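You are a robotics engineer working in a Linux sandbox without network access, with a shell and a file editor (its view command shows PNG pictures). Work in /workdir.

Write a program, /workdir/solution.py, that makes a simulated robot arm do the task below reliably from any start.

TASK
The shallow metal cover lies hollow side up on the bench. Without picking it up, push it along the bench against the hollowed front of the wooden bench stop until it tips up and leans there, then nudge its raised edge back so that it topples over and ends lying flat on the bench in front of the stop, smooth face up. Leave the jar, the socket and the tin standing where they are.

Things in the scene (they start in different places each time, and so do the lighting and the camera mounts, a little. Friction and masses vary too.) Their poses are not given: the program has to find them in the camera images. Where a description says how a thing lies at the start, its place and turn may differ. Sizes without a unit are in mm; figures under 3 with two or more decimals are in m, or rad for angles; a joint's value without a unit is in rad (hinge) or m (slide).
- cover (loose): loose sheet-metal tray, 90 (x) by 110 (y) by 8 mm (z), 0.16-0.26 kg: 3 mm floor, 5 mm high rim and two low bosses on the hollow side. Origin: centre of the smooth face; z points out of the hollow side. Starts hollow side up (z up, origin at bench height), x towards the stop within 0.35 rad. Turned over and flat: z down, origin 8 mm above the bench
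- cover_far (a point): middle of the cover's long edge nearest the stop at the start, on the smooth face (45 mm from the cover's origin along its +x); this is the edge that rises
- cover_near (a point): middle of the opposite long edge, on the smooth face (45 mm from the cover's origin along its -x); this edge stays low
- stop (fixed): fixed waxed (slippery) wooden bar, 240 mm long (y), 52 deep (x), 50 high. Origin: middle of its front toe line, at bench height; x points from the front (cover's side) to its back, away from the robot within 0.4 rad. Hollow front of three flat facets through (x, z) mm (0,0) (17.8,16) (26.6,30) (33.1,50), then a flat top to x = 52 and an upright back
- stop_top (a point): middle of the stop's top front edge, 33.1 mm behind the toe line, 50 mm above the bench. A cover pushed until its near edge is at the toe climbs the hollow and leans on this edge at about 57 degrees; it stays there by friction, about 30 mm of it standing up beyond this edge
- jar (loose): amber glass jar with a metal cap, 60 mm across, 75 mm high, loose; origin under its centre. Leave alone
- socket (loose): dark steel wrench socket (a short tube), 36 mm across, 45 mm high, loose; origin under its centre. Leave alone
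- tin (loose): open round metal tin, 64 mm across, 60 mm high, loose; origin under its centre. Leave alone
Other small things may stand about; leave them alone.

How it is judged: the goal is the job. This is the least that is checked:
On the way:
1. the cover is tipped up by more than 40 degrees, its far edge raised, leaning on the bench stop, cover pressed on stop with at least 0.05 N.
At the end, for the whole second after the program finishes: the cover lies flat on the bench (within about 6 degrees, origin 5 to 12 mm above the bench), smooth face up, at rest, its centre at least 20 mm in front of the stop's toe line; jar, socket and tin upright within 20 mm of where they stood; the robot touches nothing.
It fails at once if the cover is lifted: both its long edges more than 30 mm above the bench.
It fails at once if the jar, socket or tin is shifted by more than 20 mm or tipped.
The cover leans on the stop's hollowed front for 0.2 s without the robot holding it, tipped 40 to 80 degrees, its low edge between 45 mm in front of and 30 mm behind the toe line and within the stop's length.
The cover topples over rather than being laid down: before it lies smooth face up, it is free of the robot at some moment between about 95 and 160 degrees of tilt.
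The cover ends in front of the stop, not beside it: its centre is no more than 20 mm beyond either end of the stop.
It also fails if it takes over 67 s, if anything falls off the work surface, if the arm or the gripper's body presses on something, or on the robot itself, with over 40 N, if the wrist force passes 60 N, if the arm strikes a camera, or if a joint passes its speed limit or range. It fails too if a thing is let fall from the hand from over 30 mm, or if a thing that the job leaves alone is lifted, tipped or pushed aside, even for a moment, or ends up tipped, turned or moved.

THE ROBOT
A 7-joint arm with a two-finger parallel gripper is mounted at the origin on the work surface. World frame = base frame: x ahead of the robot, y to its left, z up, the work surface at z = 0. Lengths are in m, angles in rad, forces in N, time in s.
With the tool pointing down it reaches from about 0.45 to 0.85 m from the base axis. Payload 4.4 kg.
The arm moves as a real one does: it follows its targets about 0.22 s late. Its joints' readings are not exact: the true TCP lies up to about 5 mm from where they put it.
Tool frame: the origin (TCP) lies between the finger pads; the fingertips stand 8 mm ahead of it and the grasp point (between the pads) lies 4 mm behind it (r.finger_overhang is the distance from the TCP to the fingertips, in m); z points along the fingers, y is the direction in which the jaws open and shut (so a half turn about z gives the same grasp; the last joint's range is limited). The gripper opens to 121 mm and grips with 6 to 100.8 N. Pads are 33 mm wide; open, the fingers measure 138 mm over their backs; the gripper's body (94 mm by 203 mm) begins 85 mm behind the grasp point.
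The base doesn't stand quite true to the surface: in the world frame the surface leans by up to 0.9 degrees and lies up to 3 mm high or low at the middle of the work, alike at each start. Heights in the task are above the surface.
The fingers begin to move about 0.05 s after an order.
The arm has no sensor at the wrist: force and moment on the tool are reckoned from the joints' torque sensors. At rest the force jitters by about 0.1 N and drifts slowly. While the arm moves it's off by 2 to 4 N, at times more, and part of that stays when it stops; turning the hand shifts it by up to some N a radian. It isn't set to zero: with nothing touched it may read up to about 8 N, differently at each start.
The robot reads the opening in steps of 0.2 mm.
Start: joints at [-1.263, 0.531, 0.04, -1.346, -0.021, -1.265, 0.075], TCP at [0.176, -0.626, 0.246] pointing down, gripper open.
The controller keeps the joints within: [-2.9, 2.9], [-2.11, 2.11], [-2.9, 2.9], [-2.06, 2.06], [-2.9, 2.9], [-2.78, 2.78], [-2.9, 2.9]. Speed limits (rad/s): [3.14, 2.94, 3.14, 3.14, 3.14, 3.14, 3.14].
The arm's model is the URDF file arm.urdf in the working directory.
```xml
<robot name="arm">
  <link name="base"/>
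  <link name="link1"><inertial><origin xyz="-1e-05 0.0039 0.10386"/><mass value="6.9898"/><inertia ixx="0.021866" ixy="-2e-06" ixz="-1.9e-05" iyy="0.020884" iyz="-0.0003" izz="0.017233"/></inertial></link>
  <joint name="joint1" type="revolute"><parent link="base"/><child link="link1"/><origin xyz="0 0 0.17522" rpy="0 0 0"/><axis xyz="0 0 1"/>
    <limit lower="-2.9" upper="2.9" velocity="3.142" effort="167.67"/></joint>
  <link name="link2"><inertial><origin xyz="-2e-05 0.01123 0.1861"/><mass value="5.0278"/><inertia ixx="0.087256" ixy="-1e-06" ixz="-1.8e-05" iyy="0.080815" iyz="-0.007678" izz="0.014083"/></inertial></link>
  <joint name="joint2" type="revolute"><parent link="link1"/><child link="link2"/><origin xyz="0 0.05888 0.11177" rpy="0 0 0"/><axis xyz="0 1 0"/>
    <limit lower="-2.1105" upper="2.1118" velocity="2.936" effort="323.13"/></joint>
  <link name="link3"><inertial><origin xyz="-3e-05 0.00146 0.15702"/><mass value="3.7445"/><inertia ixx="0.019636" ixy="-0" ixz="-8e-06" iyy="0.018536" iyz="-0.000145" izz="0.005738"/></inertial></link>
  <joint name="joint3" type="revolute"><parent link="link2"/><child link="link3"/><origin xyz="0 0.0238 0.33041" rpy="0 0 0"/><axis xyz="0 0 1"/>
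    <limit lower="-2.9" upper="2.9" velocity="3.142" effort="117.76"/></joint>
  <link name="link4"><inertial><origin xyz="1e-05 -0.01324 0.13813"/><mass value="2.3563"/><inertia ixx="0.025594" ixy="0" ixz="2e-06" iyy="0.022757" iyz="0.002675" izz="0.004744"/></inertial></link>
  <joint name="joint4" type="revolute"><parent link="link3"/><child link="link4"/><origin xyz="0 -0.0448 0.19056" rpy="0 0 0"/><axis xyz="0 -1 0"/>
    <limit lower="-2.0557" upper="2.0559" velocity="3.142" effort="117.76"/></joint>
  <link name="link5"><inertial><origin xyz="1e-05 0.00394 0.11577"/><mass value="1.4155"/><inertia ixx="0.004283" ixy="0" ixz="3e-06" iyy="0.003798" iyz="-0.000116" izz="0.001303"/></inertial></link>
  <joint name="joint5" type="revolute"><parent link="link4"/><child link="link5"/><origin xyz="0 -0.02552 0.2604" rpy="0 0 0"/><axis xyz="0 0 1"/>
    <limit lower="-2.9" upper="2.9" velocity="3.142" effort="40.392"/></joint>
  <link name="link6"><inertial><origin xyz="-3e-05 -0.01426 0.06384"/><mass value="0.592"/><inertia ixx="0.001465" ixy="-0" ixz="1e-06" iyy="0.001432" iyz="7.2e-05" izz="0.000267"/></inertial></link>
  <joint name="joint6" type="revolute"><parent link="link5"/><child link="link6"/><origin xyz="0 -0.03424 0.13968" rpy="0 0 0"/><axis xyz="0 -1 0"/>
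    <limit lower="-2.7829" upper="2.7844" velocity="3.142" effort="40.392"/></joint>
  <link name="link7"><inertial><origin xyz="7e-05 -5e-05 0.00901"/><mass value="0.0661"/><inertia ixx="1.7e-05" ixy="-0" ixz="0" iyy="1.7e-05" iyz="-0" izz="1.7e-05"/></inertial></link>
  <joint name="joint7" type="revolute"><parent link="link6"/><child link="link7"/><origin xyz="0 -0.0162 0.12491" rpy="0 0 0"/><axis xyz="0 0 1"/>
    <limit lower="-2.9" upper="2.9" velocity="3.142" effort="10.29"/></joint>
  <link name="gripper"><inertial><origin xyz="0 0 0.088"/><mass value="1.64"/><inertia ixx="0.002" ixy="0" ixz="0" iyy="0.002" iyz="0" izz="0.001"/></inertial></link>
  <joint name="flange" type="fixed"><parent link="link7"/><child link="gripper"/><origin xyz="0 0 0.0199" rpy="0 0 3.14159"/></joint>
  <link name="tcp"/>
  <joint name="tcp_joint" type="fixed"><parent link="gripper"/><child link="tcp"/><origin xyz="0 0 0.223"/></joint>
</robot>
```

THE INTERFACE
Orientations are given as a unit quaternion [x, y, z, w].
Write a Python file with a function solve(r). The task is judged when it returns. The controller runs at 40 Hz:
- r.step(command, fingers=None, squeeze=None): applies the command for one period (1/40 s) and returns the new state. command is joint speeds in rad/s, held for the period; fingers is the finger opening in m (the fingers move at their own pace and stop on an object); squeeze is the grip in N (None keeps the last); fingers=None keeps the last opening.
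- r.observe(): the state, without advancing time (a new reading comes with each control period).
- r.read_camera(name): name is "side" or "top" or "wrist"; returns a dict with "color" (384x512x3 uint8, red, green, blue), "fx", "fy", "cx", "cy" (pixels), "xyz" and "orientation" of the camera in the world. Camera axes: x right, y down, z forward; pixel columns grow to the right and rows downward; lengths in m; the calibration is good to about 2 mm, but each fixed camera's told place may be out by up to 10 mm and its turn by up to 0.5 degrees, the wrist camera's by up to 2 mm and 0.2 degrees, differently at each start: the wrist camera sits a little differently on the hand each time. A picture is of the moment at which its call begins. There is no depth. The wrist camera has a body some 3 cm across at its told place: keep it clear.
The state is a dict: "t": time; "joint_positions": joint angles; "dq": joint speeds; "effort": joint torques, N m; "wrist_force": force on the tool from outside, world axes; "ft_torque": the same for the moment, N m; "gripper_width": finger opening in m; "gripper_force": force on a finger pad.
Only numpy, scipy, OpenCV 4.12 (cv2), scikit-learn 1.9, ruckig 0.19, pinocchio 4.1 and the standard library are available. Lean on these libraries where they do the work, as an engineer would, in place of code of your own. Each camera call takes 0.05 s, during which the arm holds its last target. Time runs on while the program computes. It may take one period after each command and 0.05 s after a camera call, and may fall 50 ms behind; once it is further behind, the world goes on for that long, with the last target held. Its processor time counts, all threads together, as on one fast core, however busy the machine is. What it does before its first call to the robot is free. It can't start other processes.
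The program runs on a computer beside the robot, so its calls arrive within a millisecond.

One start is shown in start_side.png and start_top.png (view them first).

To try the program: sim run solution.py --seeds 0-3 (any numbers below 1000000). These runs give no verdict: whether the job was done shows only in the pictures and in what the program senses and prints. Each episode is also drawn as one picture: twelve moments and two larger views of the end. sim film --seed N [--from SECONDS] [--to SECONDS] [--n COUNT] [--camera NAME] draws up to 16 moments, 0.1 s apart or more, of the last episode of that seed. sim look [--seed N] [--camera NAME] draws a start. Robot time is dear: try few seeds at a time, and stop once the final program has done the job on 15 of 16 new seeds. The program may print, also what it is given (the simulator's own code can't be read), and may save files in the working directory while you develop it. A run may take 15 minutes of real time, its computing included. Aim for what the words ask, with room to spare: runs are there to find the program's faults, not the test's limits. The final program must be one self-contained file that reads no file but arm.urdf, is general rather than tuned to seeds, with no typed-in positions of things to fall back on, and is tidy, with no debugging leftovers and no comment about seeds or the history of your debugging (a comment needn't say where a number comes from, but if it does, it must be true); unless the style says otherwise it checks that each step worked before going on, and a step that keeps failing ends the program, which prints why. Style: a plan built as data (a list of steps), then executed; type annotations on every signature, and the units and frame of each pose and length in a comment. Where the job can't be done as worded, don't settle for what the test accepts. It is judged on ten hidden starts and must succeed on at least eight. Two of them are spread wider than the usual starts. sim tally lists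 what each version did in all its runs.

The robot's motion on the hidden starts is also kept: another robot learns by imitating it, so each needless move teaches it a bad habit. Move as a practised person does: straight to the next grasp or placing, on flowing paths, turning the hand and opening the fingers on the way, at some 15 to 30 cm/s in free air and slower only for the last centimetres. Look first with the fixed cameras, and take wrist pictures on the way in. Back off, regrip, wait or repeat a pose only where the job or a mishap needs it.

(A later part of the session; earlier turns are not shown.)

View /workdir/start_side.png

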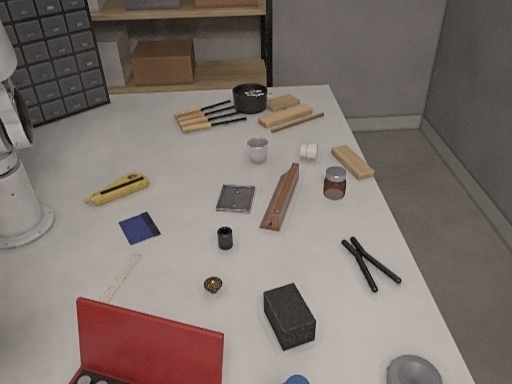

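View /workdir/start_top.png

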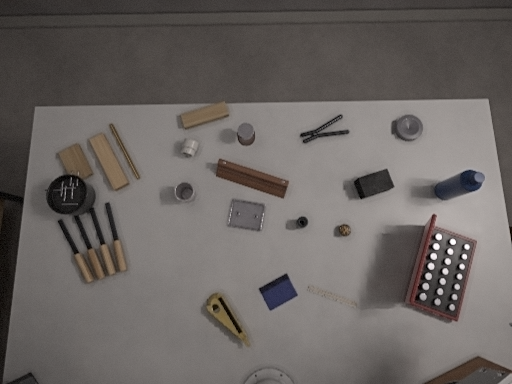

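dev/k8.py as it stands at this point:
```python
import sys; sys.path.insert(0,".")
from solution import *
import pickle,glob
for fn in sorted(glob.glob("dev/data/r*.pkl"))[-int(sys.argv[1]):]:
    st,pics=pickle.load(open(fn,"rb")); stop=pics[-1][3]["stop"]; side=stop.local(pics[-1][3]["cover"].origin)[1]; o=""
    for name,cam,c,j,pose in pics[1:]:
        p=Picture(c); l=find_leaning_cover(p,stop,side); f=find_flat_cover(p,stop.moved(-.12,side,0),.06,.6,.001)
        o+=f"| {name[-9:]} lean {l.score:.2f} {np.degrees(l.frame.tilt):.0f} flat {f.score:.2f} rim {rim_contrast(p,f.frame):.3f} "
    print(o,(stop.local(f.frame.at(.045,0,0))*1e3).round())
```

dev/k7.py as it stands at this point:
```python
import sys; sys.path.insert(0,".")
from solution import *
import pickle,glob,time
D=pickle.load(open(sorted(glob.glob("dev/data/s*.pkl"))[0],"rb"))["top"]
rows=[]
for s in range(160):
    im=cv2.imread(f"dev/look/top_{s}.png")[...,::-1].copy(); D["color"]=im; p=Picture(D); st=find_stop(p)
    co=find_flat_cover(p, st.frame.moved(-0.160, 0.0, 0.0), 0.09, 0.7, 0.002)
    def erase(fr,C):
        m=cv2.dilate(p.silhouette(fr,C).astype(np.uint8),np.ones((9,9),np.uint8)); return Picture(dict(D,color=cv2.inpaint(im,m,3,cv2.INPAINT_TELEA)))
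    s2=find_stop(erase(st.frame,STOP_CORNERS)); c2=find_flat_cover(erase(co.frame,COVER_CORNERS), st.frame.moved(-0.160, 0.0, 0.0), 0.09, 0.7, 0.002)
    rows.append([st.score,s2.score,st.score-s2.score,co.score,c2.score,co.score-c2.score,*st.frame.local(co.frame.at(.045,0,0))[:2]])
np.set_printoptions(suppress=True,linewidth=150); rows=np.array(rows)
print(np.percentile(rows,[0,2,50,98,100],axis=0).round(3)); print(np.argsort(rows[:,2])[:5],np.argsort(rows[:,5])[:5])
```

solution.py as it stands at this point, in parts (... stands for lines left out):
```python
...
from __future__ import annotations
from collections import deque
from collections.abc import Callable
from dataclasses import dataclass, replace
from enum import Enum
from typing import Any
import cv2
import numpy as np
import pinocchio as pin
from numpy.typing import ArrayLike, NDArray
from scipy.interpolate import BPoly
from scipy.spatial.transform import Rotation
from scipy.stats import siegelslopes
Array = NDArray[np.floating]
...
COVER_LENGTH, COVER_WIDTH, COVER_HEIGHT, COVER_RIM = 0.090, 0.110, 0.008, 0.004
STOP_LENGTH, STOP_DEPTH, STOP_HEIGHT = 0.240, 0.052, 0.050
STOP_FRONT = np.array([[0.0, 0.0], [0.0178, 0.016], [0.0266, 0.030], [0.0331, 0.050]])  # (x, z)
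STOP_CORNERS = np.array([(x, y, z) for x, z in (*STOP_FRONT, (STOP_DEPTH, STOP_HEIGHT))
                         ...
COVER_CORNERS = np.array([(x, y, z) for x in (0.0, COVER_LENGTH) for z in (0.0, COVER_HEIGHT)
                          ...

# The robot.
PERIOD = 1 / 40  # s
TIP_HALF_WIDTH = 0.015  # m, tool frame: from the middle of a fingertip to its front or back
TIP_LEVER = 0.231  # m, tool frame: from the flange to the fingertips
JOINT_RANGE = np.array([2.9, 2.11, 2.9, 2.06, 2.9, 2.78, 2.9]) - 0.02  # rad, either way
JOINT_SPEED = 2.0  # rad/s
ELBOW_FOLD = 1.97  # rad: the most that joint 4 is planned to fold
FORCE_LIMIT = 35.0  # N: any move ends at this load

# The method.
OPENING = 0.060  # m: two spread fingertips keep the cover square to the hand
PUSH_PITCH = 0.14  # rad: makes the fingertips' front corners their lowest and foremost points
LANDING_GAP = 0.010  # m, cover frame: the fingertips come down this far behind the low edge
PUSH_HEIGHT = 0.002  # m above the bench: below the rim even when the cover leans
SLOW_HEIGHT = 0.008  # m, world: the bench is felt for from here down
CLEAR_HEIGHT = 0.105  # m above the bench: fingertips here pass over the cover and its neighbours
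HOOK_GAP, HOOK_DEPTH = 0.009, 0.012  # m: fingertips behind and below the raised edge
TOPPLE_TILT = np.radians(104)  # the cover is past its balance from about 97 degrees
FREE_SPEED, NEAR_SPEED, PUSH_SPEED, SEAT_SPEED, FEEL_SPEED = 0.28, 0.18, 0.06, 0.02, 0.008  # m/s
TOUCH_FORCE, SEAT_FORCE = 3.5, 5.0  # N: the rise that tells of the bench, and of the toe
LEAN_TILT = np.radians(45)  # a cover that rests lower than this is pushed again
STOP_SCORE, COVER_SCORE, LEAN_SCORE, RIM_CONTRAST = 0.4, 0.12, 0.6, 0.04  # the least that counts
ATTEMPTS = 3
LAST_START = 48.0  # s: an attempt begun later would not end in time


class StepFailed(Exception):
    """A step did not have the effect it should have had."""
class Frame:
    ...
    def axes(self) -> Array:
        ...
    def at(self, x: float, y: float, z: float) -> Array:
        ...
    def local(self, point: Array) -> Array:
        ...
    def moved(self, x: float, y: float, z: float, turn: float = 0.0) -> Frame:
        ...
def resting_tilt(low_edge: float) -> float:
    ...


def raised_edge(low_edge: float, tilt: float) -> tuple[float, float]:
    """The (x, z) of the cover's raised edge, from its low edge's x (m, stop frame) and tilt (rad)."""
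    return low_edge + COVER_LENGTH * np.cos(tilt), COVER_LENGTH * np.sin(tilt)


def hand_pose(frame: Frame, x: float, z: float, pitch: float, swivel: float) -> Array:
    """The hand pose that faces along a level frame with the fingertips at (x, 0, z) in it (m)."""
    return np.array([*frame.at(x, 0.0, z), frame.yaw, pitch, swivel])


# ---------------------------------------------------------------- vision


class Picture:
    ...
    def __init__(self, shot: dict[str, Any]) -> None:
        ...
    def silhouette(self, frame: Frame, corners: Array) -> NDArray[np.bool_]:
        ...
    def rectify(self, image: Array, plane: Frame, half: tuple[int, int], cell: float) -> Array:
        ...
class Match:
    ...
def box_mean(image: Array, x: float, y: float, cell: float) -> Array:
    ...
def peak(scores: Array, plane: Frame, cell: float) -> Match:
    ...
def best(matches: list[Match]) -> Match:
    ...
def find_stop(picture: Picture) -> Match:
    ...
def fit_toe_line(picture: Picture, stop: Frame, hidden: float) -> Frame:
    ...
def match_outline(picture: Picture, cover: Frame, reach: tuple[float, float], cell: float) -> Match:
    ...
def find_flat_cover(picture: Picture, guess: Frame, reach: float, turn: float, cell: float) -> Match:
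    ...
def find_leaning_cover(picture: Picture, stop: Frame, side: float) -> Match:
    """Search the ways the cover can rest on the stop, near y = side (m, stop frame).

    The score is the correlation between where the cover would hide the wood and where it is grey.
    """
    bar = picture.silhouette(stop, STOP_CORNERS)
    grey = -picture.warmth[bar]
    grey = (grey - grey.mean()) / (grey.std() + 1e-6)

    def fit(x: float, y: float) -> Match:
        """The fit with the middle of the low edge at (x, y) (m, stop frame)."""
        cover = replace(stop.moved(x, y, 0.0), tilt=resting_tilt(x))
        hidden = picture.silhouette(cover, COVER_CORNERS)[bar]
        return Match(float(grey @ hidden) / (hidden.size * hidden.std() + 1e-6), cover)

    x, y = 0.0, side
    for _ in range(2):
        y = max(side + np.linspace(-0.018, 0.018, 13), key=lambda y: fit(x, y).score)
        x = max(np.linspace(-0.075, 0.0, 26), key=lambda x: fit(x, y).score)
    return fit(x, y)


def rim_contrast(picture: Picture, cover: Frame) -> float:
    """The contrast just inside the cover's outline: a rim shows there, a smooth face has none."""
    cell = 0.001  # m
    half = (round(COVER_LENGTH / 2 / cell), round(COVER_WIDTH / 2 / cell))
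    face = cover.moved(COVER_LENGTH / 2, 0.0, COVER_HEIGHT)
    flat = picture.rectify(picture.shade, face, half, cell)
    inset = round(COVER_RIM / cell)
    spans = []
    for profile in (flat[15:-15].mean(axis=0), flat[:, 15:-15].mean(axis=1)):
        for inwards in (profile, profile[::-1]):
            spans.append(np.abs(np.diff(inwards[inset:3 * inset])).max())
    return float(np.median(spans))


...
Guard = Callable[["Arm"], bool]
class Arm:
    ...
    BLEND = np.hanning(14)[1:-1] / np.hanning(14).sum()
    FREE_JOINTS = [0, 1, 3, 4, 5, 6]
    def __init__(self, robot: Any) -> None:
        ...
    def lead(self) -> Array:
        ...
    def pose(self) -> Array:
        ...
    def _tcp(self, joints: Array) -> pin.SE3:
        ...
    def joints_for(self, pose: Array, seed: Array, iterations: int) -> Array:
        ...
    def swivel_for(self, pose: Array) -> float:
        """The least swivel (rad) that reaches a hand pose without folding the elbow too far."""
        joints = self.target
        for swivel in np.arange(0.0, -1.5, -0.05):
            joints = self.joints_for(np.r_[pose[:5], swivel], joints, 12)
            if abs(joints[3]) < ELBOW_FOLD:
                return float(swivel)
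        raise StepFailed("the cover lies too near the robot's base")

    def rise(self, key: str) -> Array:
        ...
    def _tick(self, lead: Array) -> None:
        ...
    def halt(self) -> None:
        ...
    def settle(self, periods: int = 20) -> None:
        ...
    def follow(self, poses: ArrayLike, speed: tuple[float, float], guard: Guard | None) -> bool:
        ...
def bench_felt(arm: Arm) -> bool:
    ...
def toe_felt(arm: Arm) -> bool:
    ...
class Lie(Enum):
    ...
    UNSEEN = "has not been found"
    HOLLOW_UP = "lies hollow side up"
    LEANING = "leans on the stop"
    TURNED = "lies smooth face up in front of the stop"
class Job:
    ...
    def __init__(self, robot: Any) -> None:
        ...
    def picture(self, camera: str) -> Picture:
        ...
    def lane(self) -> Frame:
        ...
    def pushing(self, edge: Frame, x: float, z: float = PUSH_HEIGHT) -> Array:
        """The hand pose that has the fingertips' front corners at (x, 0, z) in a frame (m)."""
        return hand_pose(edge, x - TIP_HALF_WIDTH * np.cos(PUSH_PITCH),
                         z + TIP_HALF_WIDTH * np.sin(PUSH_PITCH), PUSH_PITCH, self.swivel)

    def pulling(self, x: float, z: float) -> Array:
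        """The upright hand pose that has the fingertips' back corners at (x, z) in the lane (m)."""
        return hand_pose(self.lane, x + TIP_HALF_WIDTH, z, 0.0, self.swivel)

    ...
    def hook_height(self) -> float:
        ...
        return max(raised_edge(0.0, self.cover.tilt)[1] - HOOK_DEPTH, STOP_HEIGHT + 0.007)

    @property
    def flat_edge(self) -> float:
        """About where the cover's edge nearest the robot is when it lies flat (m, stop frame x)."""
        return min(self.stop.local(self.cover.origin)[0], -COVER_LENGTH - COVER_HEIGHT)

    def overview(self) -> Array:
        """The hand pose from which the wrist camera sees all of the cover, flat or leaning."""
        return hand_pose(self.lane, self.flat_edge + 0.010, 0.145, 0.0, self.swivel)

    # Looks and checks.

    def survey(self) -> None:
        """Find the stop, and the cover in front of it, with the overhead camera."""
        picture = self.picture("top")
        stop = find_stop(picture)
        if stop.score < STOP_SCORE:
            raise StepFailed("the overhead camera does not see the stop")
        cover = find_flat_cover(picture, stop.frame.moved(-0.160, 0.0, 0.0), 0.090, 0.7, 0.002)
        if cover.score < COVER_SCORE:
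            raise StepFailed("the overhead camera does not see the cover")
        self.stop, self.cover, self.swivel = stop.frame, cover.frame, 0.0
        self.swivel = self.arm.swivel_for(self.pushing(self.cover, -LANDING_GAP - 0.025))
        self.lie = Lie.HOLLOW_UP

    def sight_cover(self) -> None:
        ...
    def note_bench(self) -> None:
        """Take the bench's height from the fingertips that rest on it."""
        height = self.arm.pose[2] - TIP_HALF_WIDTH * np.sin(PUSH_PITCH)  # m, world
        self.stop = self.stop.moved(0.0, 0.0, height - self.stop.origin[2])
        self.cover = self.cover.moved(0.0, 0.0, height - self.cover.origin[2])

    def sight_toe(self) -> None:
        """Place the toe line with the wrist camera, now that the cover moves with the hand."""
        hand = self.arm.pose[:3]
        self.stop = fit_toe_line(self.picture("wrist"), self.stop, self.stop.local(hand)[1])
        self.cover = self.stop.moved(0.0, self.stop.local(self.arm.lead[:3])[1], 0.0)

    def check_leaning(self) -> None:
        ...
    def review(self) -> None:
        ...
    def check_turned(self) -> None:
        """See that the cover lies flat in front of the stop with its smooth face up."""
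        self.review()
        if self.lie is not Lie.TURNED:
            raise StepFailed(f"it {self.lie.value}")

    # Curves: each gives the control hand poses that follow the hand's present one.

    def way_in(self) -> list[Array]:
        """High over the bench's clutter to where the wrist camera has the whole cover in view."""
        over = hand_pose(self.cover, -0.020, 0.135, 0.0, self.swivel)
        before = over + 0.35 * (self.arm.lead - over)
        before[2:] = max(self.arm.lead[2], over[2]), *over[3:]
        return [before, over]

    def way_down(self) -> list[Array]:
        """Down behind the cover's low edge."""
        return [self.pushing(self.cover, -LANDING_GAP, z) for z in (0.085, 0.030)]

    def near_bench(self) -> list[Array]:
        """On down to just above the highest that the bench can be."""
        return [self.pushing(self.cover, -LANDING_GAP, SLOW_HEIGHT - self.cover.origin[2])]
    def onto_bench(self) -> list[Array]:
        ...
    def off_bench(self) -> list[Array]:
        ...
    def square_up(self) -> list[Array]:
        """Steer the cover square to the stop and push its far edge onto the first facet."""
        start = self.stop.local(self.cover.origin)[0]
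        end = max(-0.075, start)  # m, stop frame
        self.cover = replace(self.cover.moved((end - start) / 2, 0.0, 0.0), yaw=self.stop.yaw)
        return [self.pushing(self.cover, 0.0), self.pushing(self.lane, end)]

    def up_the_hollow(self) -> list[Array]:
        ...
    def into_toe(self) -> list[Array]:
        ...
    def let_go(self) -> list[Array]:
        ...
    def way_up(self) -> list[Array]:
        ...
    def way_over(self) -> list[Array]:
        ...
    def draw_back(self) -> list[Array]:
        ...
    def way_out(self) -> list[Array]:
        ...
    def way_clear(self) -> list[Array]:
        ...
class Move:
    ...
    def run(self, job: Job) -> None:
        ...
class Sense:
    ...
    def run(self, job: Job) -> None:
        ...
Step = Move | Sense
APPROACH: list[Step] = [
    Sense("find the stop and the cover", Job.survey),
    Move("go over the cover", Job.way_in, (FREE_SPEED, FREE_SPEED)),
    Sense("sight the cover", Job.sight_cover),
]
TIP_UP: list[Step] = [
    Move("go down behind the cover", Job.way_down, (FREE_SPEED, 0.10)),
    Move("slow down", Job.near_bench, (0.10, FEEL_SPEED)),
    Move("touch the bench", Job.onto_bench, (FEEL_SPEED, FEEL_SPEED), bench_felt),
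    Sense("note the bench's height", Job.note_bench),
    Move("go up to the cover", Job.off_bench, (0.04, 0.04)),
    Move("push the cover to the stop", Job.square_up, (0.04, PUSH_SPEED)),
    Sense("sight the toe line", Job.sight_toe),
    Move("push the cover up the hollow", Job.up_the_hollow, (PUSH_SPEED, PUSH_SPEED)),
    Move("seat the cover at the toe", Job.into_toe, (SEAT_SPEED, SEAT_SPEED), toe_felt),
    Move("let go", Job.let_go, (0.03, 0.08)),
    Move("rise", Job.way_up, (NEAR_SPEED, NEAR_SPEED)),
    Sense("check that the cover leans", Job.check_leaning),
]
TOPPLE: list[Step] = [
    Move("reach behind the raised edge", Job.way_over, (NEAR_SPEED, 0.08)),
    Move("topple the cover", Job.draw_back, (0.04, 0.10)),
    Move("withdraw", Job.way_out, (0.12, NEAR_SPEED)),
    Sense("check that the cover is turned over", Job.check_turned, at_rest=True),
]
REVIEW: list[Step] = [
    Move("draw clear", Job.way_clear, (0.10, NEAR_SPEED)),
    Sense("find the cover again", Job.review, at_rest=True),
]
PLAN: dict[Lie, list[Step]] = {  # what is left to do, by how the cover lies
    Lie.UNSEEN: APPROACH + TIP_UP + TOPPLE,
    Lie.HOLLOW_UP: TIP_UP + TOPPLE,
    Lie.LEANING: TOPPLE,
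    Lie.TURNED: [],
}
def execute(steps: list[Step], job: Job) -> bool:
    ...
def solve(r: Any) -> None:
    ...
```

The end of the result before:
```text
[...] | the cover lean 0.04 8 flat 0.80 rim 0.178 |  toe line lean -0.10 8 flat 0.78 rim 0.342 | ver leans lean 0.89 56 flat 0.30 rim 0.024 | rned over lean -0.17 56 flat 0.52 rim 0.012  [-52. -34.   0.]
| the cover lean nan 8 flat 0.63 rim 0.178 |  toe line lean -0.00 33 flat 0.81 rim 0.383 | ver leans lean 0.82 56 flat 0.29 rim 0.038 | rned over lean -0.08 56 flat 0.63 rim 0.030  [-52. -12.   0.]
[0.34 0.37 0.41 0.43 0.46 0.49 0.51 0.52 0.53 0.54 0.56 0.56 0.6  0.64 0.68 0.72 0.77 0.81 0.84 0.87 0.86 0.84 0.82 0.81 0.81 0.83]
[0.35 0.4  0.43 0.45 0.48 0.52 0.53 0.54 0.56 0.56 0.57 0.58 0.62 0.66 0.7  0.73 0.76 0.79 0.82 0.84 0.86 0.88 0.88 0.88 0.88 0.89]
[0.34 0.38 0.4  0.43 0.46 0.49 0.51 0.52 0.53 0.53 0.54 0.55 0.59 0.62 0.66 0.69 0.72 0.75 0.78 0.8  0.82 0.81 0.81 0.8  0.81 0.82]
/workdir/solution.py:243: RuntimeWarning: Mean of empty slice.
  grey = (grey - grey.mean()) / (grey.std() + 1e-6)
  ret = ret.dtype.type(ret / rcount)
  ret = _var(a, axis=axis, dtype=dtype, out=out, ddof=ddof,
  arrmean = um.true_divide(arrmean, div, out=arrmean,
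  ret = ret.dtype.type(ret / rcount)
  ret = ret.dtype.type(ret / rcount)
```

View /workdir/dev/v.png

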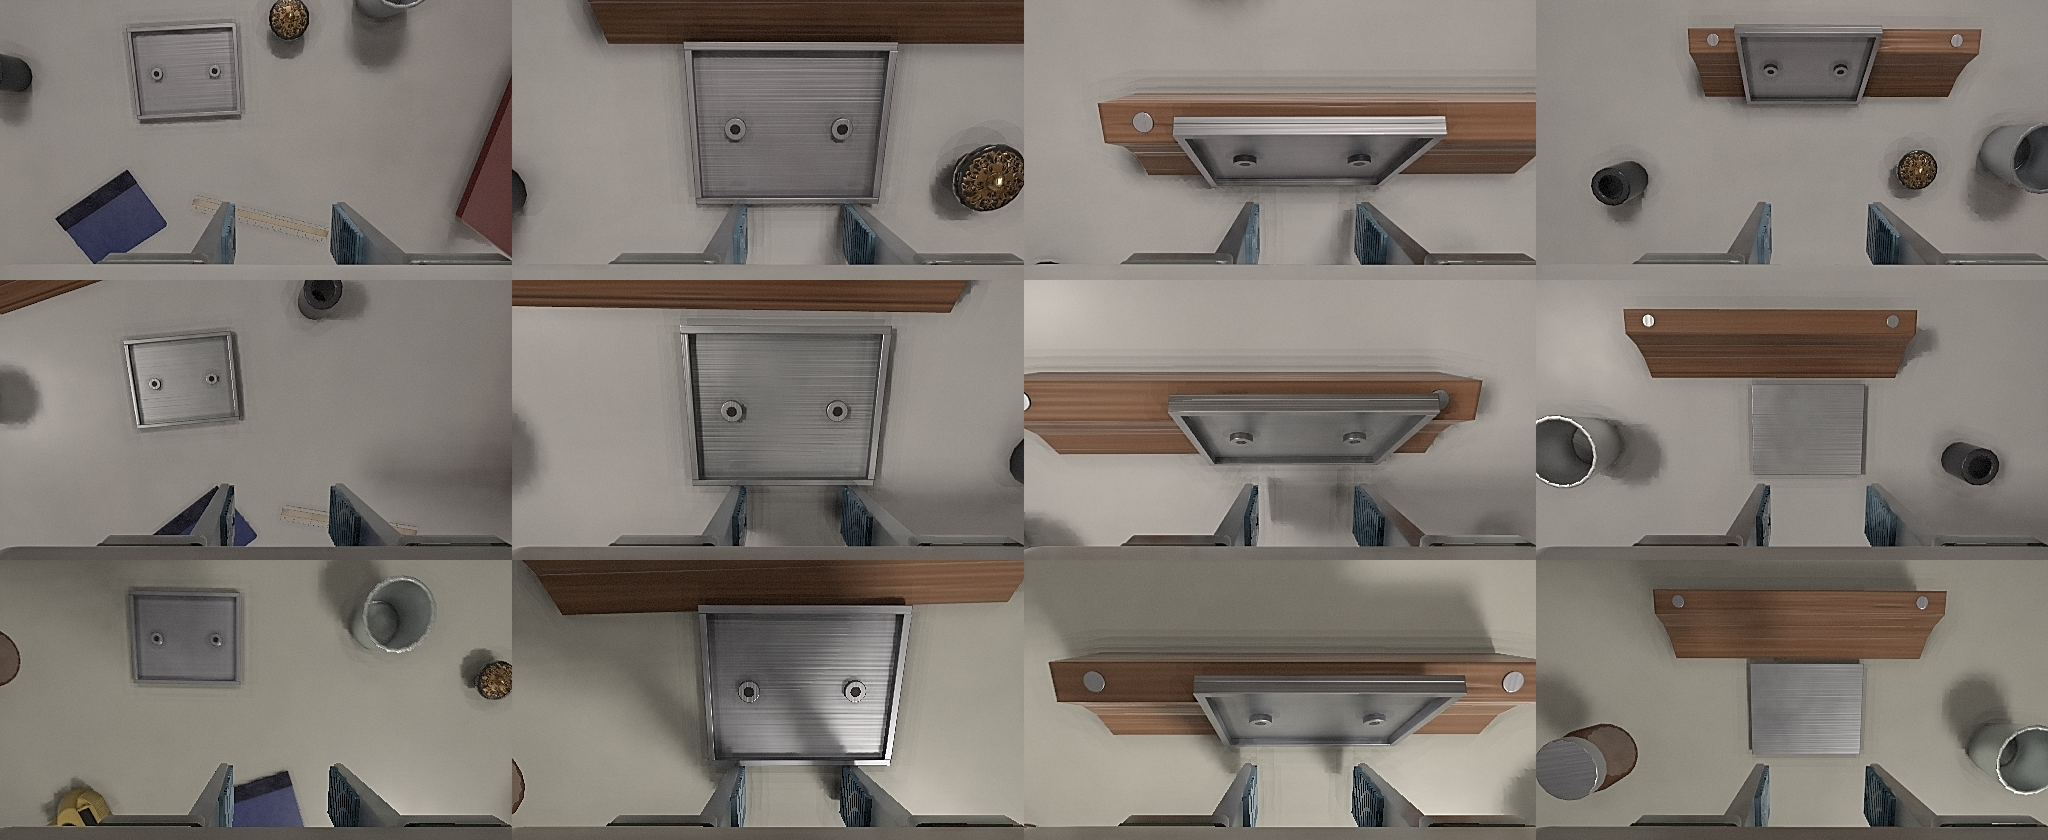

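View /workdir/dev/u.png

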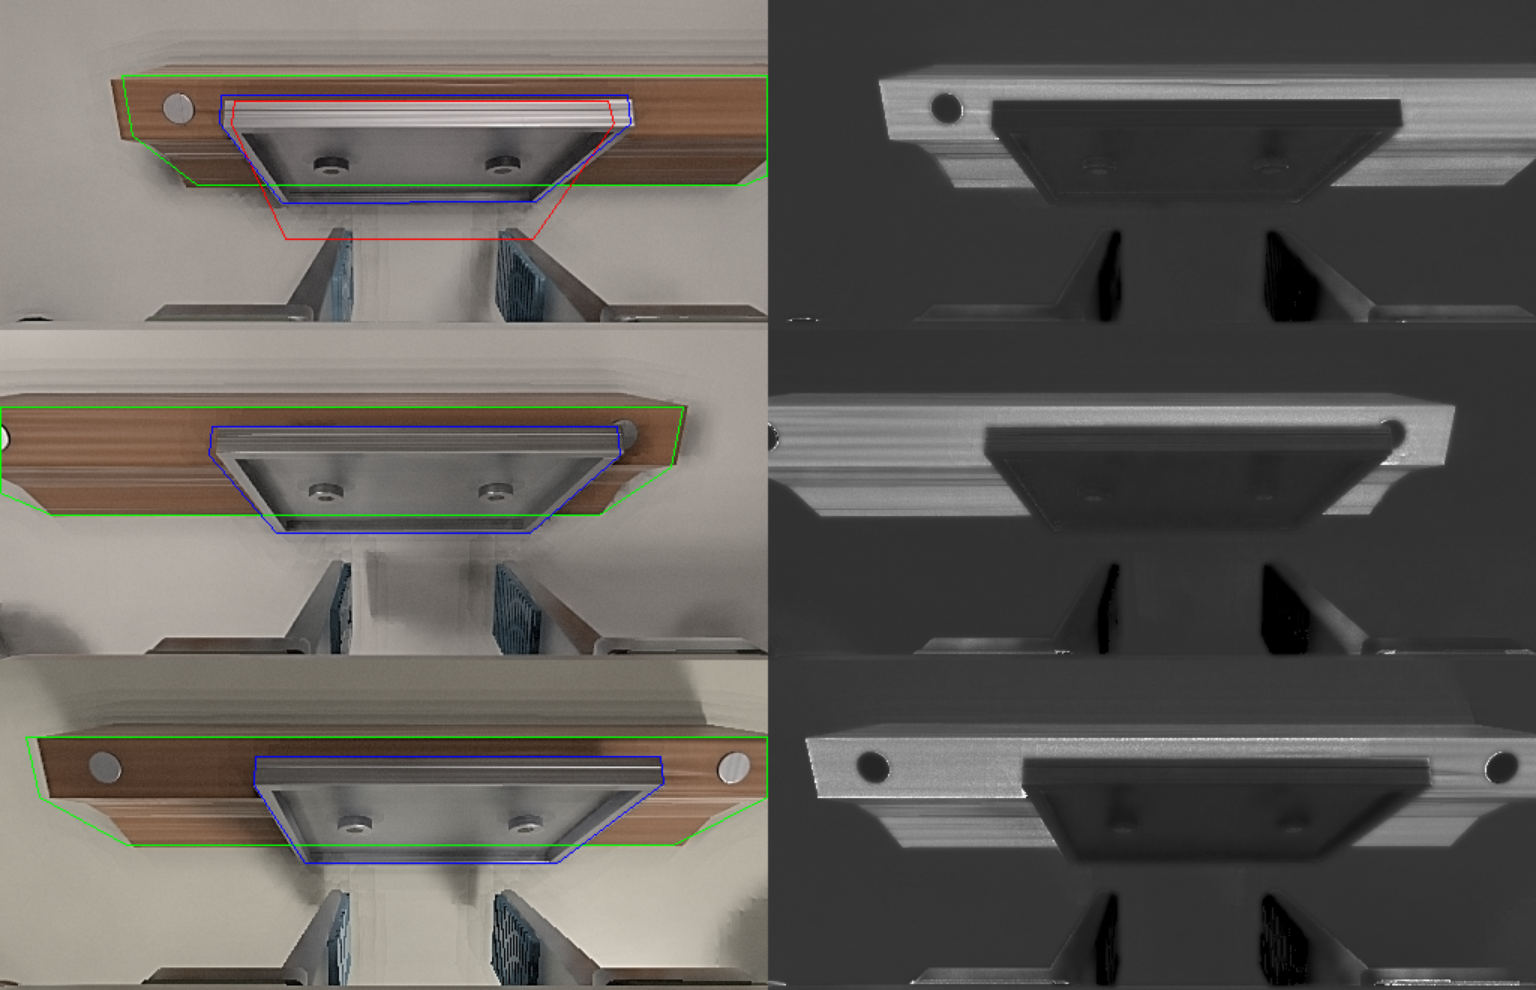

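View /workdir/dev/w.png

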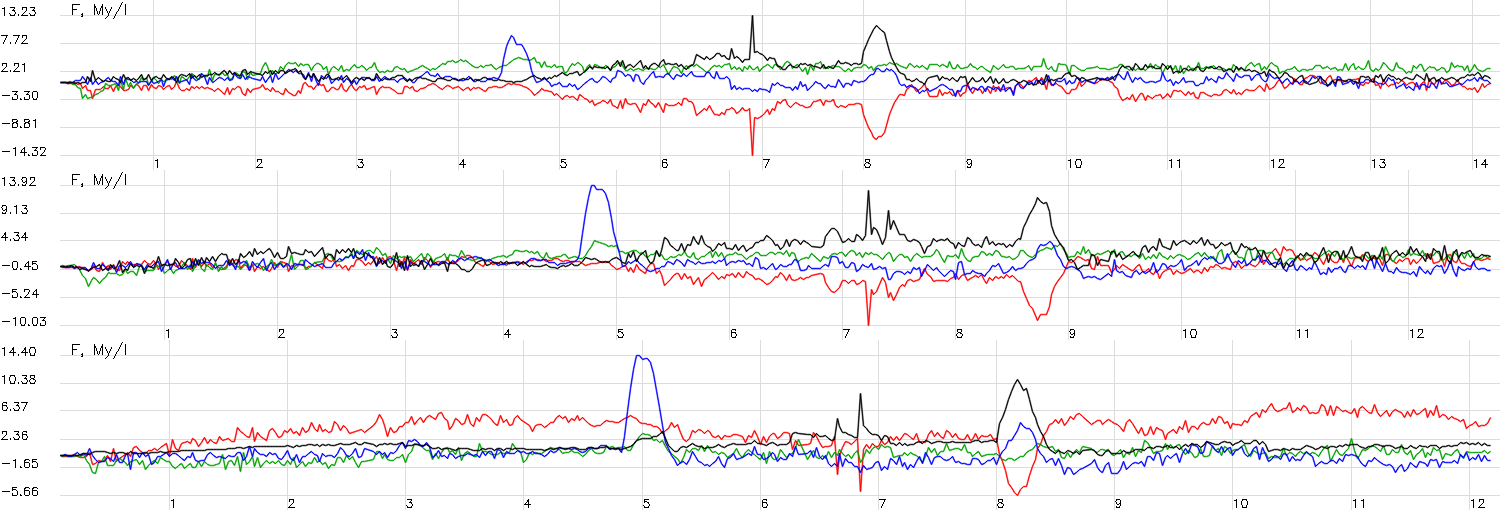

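```bash
cd /workdir; python3 - <<'E'
s=open("solution.py").read()
def rep(a,b):
    global s
    assert s.count(a)==1,a
    s=s.replace(a,b)
a=s.index("    bar = picture.silhouette(stop"); b=s.index("def rim_contrast")
s=s[:a]+'''    bar = picture.silhouette(stop, STOP_CORNERS)
    if not bar.any():
        return Match(0.0, stop)
    grey = -np.clip(picture.warmth[bar], 0.0, 0.3)
    grey = (grey - grey.mean()) / (grey.std() + 1e-6)

    def fit(x: float, y: float, slack: float) -> Match:
        """The fit with the low edge's middle at (x, y) (m, stop frame), seen slack (m) further on."""
        cover = replace(stop.moved(x, y, 0.0), tilt=resting_tilt(x))
        seen = replace(stop.moved(x + slack, y, 0.0), tilt=cover.tilt)
        hidden = grey[picture.silhouette(seen, COVER_CORNERS)[bar]]
        return Match(float(hidden.sum()) / np.sqrt(hidden.size * (grey.size - hidden.size) + 1), cover)

    y = max(side + np.linspace(-0.018, 0.018, 13), key=lambda y: fit(0.0, y, 0.0).score)
    return best([fit(x, y, slack) for x in np.linspace(-0.075, 0.0, 16)
                 for slack in np.linspace(-0.003, 0.003, 5)])


'''+s[b:]
a=s.index("    def way_in"); b=s.index("    def way_down")
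s=s[:a]+'''    def way_in(self) -> list[Array]:
        """Round the base and high over the clutter, to where the wrist camera sees the cover."""
        start, over = self.arm.lead, self.sighting()
        middle = (start[:2] + over[:2]) / 2
        radius = (np.hypot(*start[:2]) + np.hypot(*over[:2])) / 2  # m from the base's axis
        bend = middle * (2 * radius / np.hypot(*middle) - 1)
        return [np.r_[bend, max(start[2], over[2]), over[3:]], over]

'''+s[b:]
rep('''    def overview(self)''','''    def sighting(self) -> Array:
        """The hand pose at which the way in turns down towards the cover."""
        return hand_pose(self.cover, -0.020, 0.135, 0.0, self.swivel)

    def overview(self)''')
rep('''        self.swivel = self.arm.swivel_for(self.pushing(self.cover, -LANDING_GAP - 0.025))
''','''        nearest = self.pushing(self.cover, -LANDING_GAP - 0.025)  # allows for the camera's error
        self.swivel = min(self.arm.swivel_for(pose) for pose in (self.sighting(), nearest))
''')
rep("end = max(-0.075, start)","end = max(-0.062, start)")
rep("0.4, 0.12, 0.6, 0.04","0.4, 0.2, 0.7, 0.08")
open("solution.py","w").write(s)
E
python3 dev/k8.py 3 2>&1
cat > dev/mock.py <<'E'
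import sys; sys.path.insert(0,".")
import solution as S, numpy as np, pinocchio as pin, io, contextlib
from dataclasses import replace
m=pin.buildModelFromUrdf("arm.urdf"); d=m.createData(); f=m.getFrameId("tcp")
class R:
    finger_overhang=.008
    def __init__(s,stop):
        s.q=np.array([-1.263,0.531,0.04,-1.346,-0.021,-1.265,0.075]); s.tg=s.q.copy(); s.h=[s.tg]*4; s.t=0; s.stop=stop; s.Q=[]; s.P=[]; s.V=[]
    def observe(s):
        pin.framesForwardKinematics(m,d,s.q); T=d.oMf[f]; p=T.translation+.008*T.rotation[:,2]; c=s.stop.local(p+.015*T.rotation[:,0]); s.p=p
        fx=max(0,c[0]+.0067)*3300*(c[2]<.006)
        return dict(t=s.t,joint_positions=s.q.copy(),wrist_force=np.array([0,0,max(0,-c[2])*2e4]),ft_torque=s.stop.axes[:,1]*fx*.23)
    def step(s,v,fingers=None):
        s.tg=s.tg+v*.025; s.h=s.h[1:]+[s.tg]; s.q=s.q+(s.h[0]-s.q)*.15; s.t+=.025; o=s.observe(); s.Q.append(s.q); s.P.append(s.p); s.V.append(v); return o
S.Job.picture=lambda s,c:None
def run(stop,cover,err):
    n=[0]
    def flat(p,g,reach,turn,cell):
        n[0]+=1
        return S.Match(1,replace(cover,origin=cover.origin+err) if n[0]==1 else cover if n[0]==2 else g)
    S.find_stop=lambda p:S.Match(1,replace(stop,origin=stop.origin+err)); S.find_flat_cover=flat; S.fit_toe_line=lambda p,s,h:s
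    S.find_leaning_cover=lambda p,s,y:S.Match(1. if r.stop.local(r.p)[2]<.1 else 0,replace(s.moved(0,y,0),tilt=S.resting_tilt(0))); S.rim_contrast=lambda p,c:0
    r=R(stop); b=io.StringIO()
    with contextlib.redirect_stdout(b): S.solve(r)
    return r,b.getvalue()
if __name__=="__main__":
    rng=np.random.default_rng(0); U=rng.uniform; out=[]
    for i in range(300):
        stop=S.Frame(np.array([U(.50,.76),U(-.27,.27),0]),U(-.55,.55)); cover=stop.moved(U(-.145,-.075),U(-.06,.06),0,U(-.5,.5)).moved(-.045,0,0)
        r,txt=run(stop,cover,np.r_[U(-.02,.02,2),0]); Q=np.array(r.Q)
        if not txt.startswith("Done"): print(stop.origin.round(2),round(stop.yaw,2),np.hypot(*cover.origin[:2]).round(3),txt.split("\n")[0]); continue
        P=np.array(r.P); lid=(P[:,1]<-.36)&(P[:,0]>.25)
        out.append([*np.abs(Q).max(0),np.abs(Q[:,5]).min(),np.abs(Q[:,3]).min(),np.abs(r.V).max(),r.t,P[lid,2].min()])
    np.set_printoptions(suppress=True,linewidth=200); print(len(out)); print(np.percentile(out,[0,50,95,100],axis=0).round(2))
E
python3 dev/mock.py
cat > dev/tri.py <<'E'
import sys; sys.path.insert(0,".")
from solution import *
import pickle,glob
D=pickle.load(open(sorted(glob.glob("dev/data/s*.pkl"))[0],"rb"))
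cv2.imwrite("dev/u.png",cv2.resize(np.hstack([D["top"]["color"][150:350,360:512],D["side"]["color"][184:384,0:320]])[...,::-1],None,fx=3,fy=3))
E
python3 dev/tri.py
```

View /workdir/dev/u.png

```text
| the cover lean 0.00 0 flat 0.82 rim 0.279 |  toe line lean 0.20 8 flat 0.73 rim 0.284 | ver leans lean 0.93 56 flat 0.29 rim 0.040 | ver again lean 0.91 56 flat 0.19 rim 0.020 | rned over lean -0.08 8 flat 0.69 rim 0.012  [-51.  28.   0.]
| the cover lean 0.00 8 flat 0.80 rim 0.178 |  toe line lean -0.01 8 flat 0.78 rim 0.342 | ver leans lean 0.92 56 flat 0.30 rim 0.024 | rned over lean -0.05 56 flat 0.52 rim 0.012  [-52. -34.   0.]
| the cover lean 0.00 0 flat 0.63 rim 0.178 |  toe line lean 0.16 8 flat 0.81 rim 0.383 | ver leans lean 0.85 53 flat 0.29 rim 0.038 | rned over lean -0.08 8 flat 0.63 rim 0.030  [-52. -12.   0.]
[0.54 0.12 0.  ] 0.03 0.383 The step "find the stop and the cover" failed: the cover lies too near the robot's base.
[0.52 0.18 0.  ] 0.32 0.39 The step "find the stop and the cover" failed: the cover lies too near the robot's base.
[ 0.53 -0.11  0.  ] 0.09 0.39 The step "find the stop and the cover" failed: the cover lies too near the robot's base.
[ 0.52 -0.08  0.  ] 0.02 0.385 The step "find the stop and the cover" failed: the cover lies too near the robot's base.
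[ 0.5  -0.01  0.  ] -0.35 0.406 The step "find the stop and the cover" failed: the cover lies too near the robot's base.
[0.58 0.04 0.  ] -0.39 0.407 The step "find the stop and the cover" failed: the cover lies too near the robot's base.
[0.5  0.12 0.  ] 0.19 0.373 The step "find the stop and the cover" failed: the cover lies too near the robot's base.
[ 0.5  -0.17  0.  ] -0.09 0.39 The step "find the stop and the cover" failed: the cover lies too near the robot's base.
[ 0.51 -0.17  0.  ] -0.28 0.396 The step "find the stop and the cover" failed: the cover lies too near the robot's base.
[ 0.53 -0.07  0.  ] -0.13 0.367 The step "find the stop and the cover" failed: the cover lies too near the robot's base.
[0.53 0.06 0.  ] -0.25 0.367 The step "find the stop and the cover" failed: the cover lies too near the robot's base.
[0.51 0.26 0.  ] 0.35 0.408 The step "find the stop and the cover" failed: the cover lies too near the robot's base.
[0.52 0.09 0.  ] 0.24 0.37 The step "find the stop and the cover" failed: the cover lies too near the robot's base.
[0.5  0.18 0.  ] -0.0 0.388 The step "find the stop and the cover" failed: the cover lies too near the robot's base.
[ 0.51 -0.13  0.  ] -0.48 0.359 The step "find the stop and the cover" failed: the cover lies too near the robot's base.
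[ 0.51 -0.17  0.  ] -0.45 0.377 The step "find the stop and the cover" failed: the cover lies too near the robot's base.
[ 0.53 -0.11  0.  ] 0.01 0.408 The step "find the stop and the cover" failed: the cover lies too near the robot's base.
[0.56 0.11 0.  ] 0.35 0.392 The step "find the stop and the cover" failed: the cover lies too near the robot's base.
[ 0.51 -0.14  0.  ] 0.05 0.409 The step "find the stop and the cover" failed: the cover lies too near the robot's base.
[ 0.52 -0.26  0.  ] -0.31 0.397 The step "find the stop and the cover" failed: the cover lies too near the robot's base.
[ 0.51 -0.15  0.  ] -0.46 0.352 The step "find the stop and the cover" failed: the cover lies too near the robot's base.
[ 0.55 -0.03  0.  ] 0.03 0.378 The step "find the stop and the cover" failed: the cover lies too near the robot's base.
[0.51 0.13 0.  ] 0.32 0.418 The step "find the stop and the cover" failed: the cover lies too near the robot's base.
[0.51 0.04 0.  ] 0.32 0.337 The step "find the stop and the cover" failed: the cover lies too near the robot's base.
[ 0.59 -0.14  0.  ] 0.45 0.416 The step "find the stop and the cover" failed: the cover lies too near the robot's base.
[ 0.57 -0.01  0.  ] -0.1 0.404 The step "find the stop and the cover" failed: the cover lies too near the robot's base.
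[ 0.55 -0.09  0.  ] 0.33 0.418 The step "find the stop and the cover" failed: the cover lies too near the robot's base.
[0.58 0.05 0.  ] -0.16 0.394 The step "find the stop and the cover" failed: the cover lies too near the robot's base.
[0.5  0.14 0.  ] 0.14 0.412 The step "find the stop and the cover" failed: the cover lies too near the robot's base.
[0.52 0.03 0.  ] -0.53 0.403 The step "find the stop and the cover" failed: the cover lies too near the robot's base.
[0.5  0.13 0.  ] -0.14 0.413 The step "find the stop and the cover" failed: the cover lies too near the robot's base.
[ 0.51 -0.09  0.  ] -0.48 0.371 The step "find the stop and the cover" failed: the cover lies too near the robot's base.
[0.55 0.04 0.  ] -0.25 0.398 The step "find the stop and the cover" failed: the cover lies too near the robot's base.
[0.53 0.07 0.  ] 0.08 0.368 The step "find the stop and the cover" failed: the cover lies too near the robot's base.
[ 0.59 -0.13  0.  ] -0.21 0.419 The step "find the stop and the cover" failed: the cover lies too near the robot's base.
[0.53 0.13 0.  ] 0.24 0.408 The step "find the stop and the cover" failed: the cover lies too near the robot's base.
[ 0.55 -0.08  0.  ] -0.37 0.419 The step "find the stop and the cover" failed: the cover lies too near the robot's base.
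[ 0.51 -0.02  0.  ] 0.16 0.362 The step "find the stop and the cover" failed: the cover lies too near the robot's base.
[ 0.5  -0.01  0.  ] -0.06 0.344 The step "find the stop and the cover" failed: the cover lies too near the robot's base.
[ 0.53 -0.05  0.  ] 0.18 0.39 The step "find the stop and the cover" failed: the cover lies too near the robot's base.
260
[[ 1.26  0.72  0.04  1.35  0.02  1.26  0.19  0.62  0.51  0.53 11.3   0.  ]
 [ 1.26  0.92  0.04  1.86  0.13  1.26  0.67  0.8   1.2   0.75 12.93  0.21]
 [ 1.26  1.17  1.    1.96  1.02  1.35  1.32  1.01  1.35  1.73 14.28  0.22]
 [ 1.26  1.41  1.4   1.99  1.32  1.51  2.05  1.24  1.35  2.   14.95  0.22]]
```

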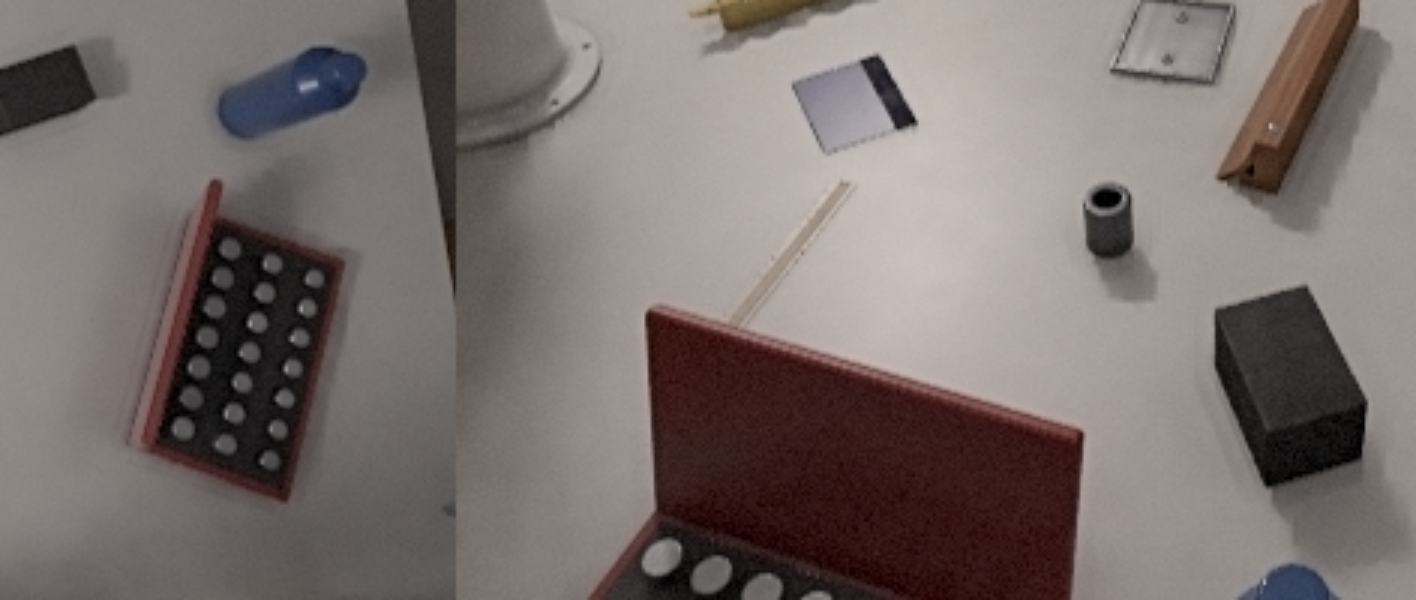

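```bash
cd /workdir; python3 - <<'E'
s=open("solution.py").read()
def rep(a,b):
    global s
    assert s.count(a)==1,a
    s=s.replace(a,b)
rep('''def hand_pose(frame: Frame, x: float, z: float, pitch: float, swivel: float) -> Array:
    """The hand pose that faces along a level frame with the fingertips at (x, 0, z) in it (m)."""
    return np.array([*frame.at(x, 0.0, z), frame.yaw, pitch, swivel])
''','''def reach_pitch(point: Array) -> float:
    """The forward lean (rad) that keeps the wrist out when a point (m, world) is near the base."""
    return float(np.interp(np.hypot(*point[:2]), (0.36, 0.45), (0.22, 0.0)))
''')
rep('''        return hand_pose(edge, x - TIP_HALF_WIDTH * np.cos(PUSH_PITCH),
                         z + TIP_HALF_WIDTH * np.sin(PUSH_PITCH), PUSH_PITCH, self.swivel)
''','''        pitch = PUSH_PITCH + reach_pitch(edge.at(x, 0.0, z))
        tips = edge.at(x - TIP_HALF_WIDTH * np.cos(pitch), 0.0, z + TIP_HALF_WIDTH * np.sin(pitch))
        return np.r_[tips, edge.yaw, pitch, self.swivel]

    def hovering(self, frame: Frame, x: float, z: float) -> Array:
        """The most upright hand pose that has the fingertips at (x, 0, z) in a frame (m)."""
        tips = frame.at(x, 0.0, z)
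        return np.r_[tips, frame.yaw, reach_pitch(tips), self.swivel]
''')
rep("return hand_pose(self.lane, x + TIP_HALF_WIDTH, z, 0.0, self.swivel)","return self.hovering(self.lane, x + TIP_HALF_WIDTH, z)")
rep("hand_pose(self.cover, -0.020, 0.135, 0.0, self.swivel)","self.hovering(self.cover, -0.010, 0.140)")
rep("hand_pose(self.lane, self.flat_edge + 0.010, 0.145, 0.0, self.swivel)","self.hovering(self.lane, self.flat_edge + 0.010, 0.145)")
rep('''        height = self.arm.pose[2] - TIP_HALF_WIDTH * np.sin(PUSH_PITCH)  # m, world
''','''        hand = self.arm.pose
        height = hand[2] - TIP_HALF_WIDTH * np.sin(hand[4])  # m, world
''')
rep('''        for swivel in np.arange(0.0, -1.5, -0.05):
            joints = self.joints_for(np.r_[pose[:5], swivel], joints, 12)
            if abs(joints[3]) < ELBOW_FOLD:
                return float(swivel)
        raise StepFailed("the cover lies too near the robot's base")
''','''        for swivel in np.linspace(0.0, -MAX_SWIVEL, 21):
            joints = self.joints_for(np.r_[pose[:5], swivel], joints, 12)
            if abs(joints[3]) < ELBOW_FOLD:
                break
        return float(swivel)
''')
rep('''ELBOW_FOLD = 1.97  # rad: the most that joint 4 is planned to fold
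''','''ELBOW_FOLD = 1.97  # rad: joint 4 is kept from folding further, where a swivel can do it
MAX_SWIVEL = 1.0  # rad
''')
open("solution.py","w").write(s)
E
cat >> dev/tri.py <<'E'
def tri(a,b):
    A=[];B=[]
    for n,px in (("top",a),("side",b)):
        p=Picture(D[n]); v=np.linalg.solve(p.projection,[*px,1]); v/=np.linalg.norm(v); M=np.eye(3)-np.outer(v,v); A.append(M); B.append(M@p.eye)
    return np.linalg.solve(sum(A),sum(B))
print(tri((432,210.7),(209,328)),tri((410,299),(65,286.7)))
E
python3 dev/tri.py
sed -i 's/lid=(P\[:,1\]<-.36)&(P\[:,0\]>.25)/lid=(P[:,1]<-.38-(P[:,0]-.28)*.3+.05)\&(P[:,0]>.22)/; s/U(-.27,.27)/U(-.23,.27)/; s/P\[lid,2\].min()/P[lid,2].min(initial=1)/' dev/mock.py; python3 dev/mock.py
```

```text
[ 0.52412842 -0.48606255  0.14894734] [ 0.28396597 -0.39524441  0.15155738]
300
[[ 1.26  0.72  0.04  1.36  0.02  1.26  0.19  0.62  0.59  0.5  11.48  0.17]
 [ 1.26  0.89  0.04  1.89  0.16  1.26  0.61  0.78  1.25  0.71 13.05  0.21]
 [ 1.26  1.05  0.75  1.96  0.73  1.32  1.22  0.95  1.35  1.57 14.33  0.22]
 [ 1.26  1.13  1.    1.99  1.18  1.44  2.07  1.05  1.35  2.   14.98  0.23]]
```

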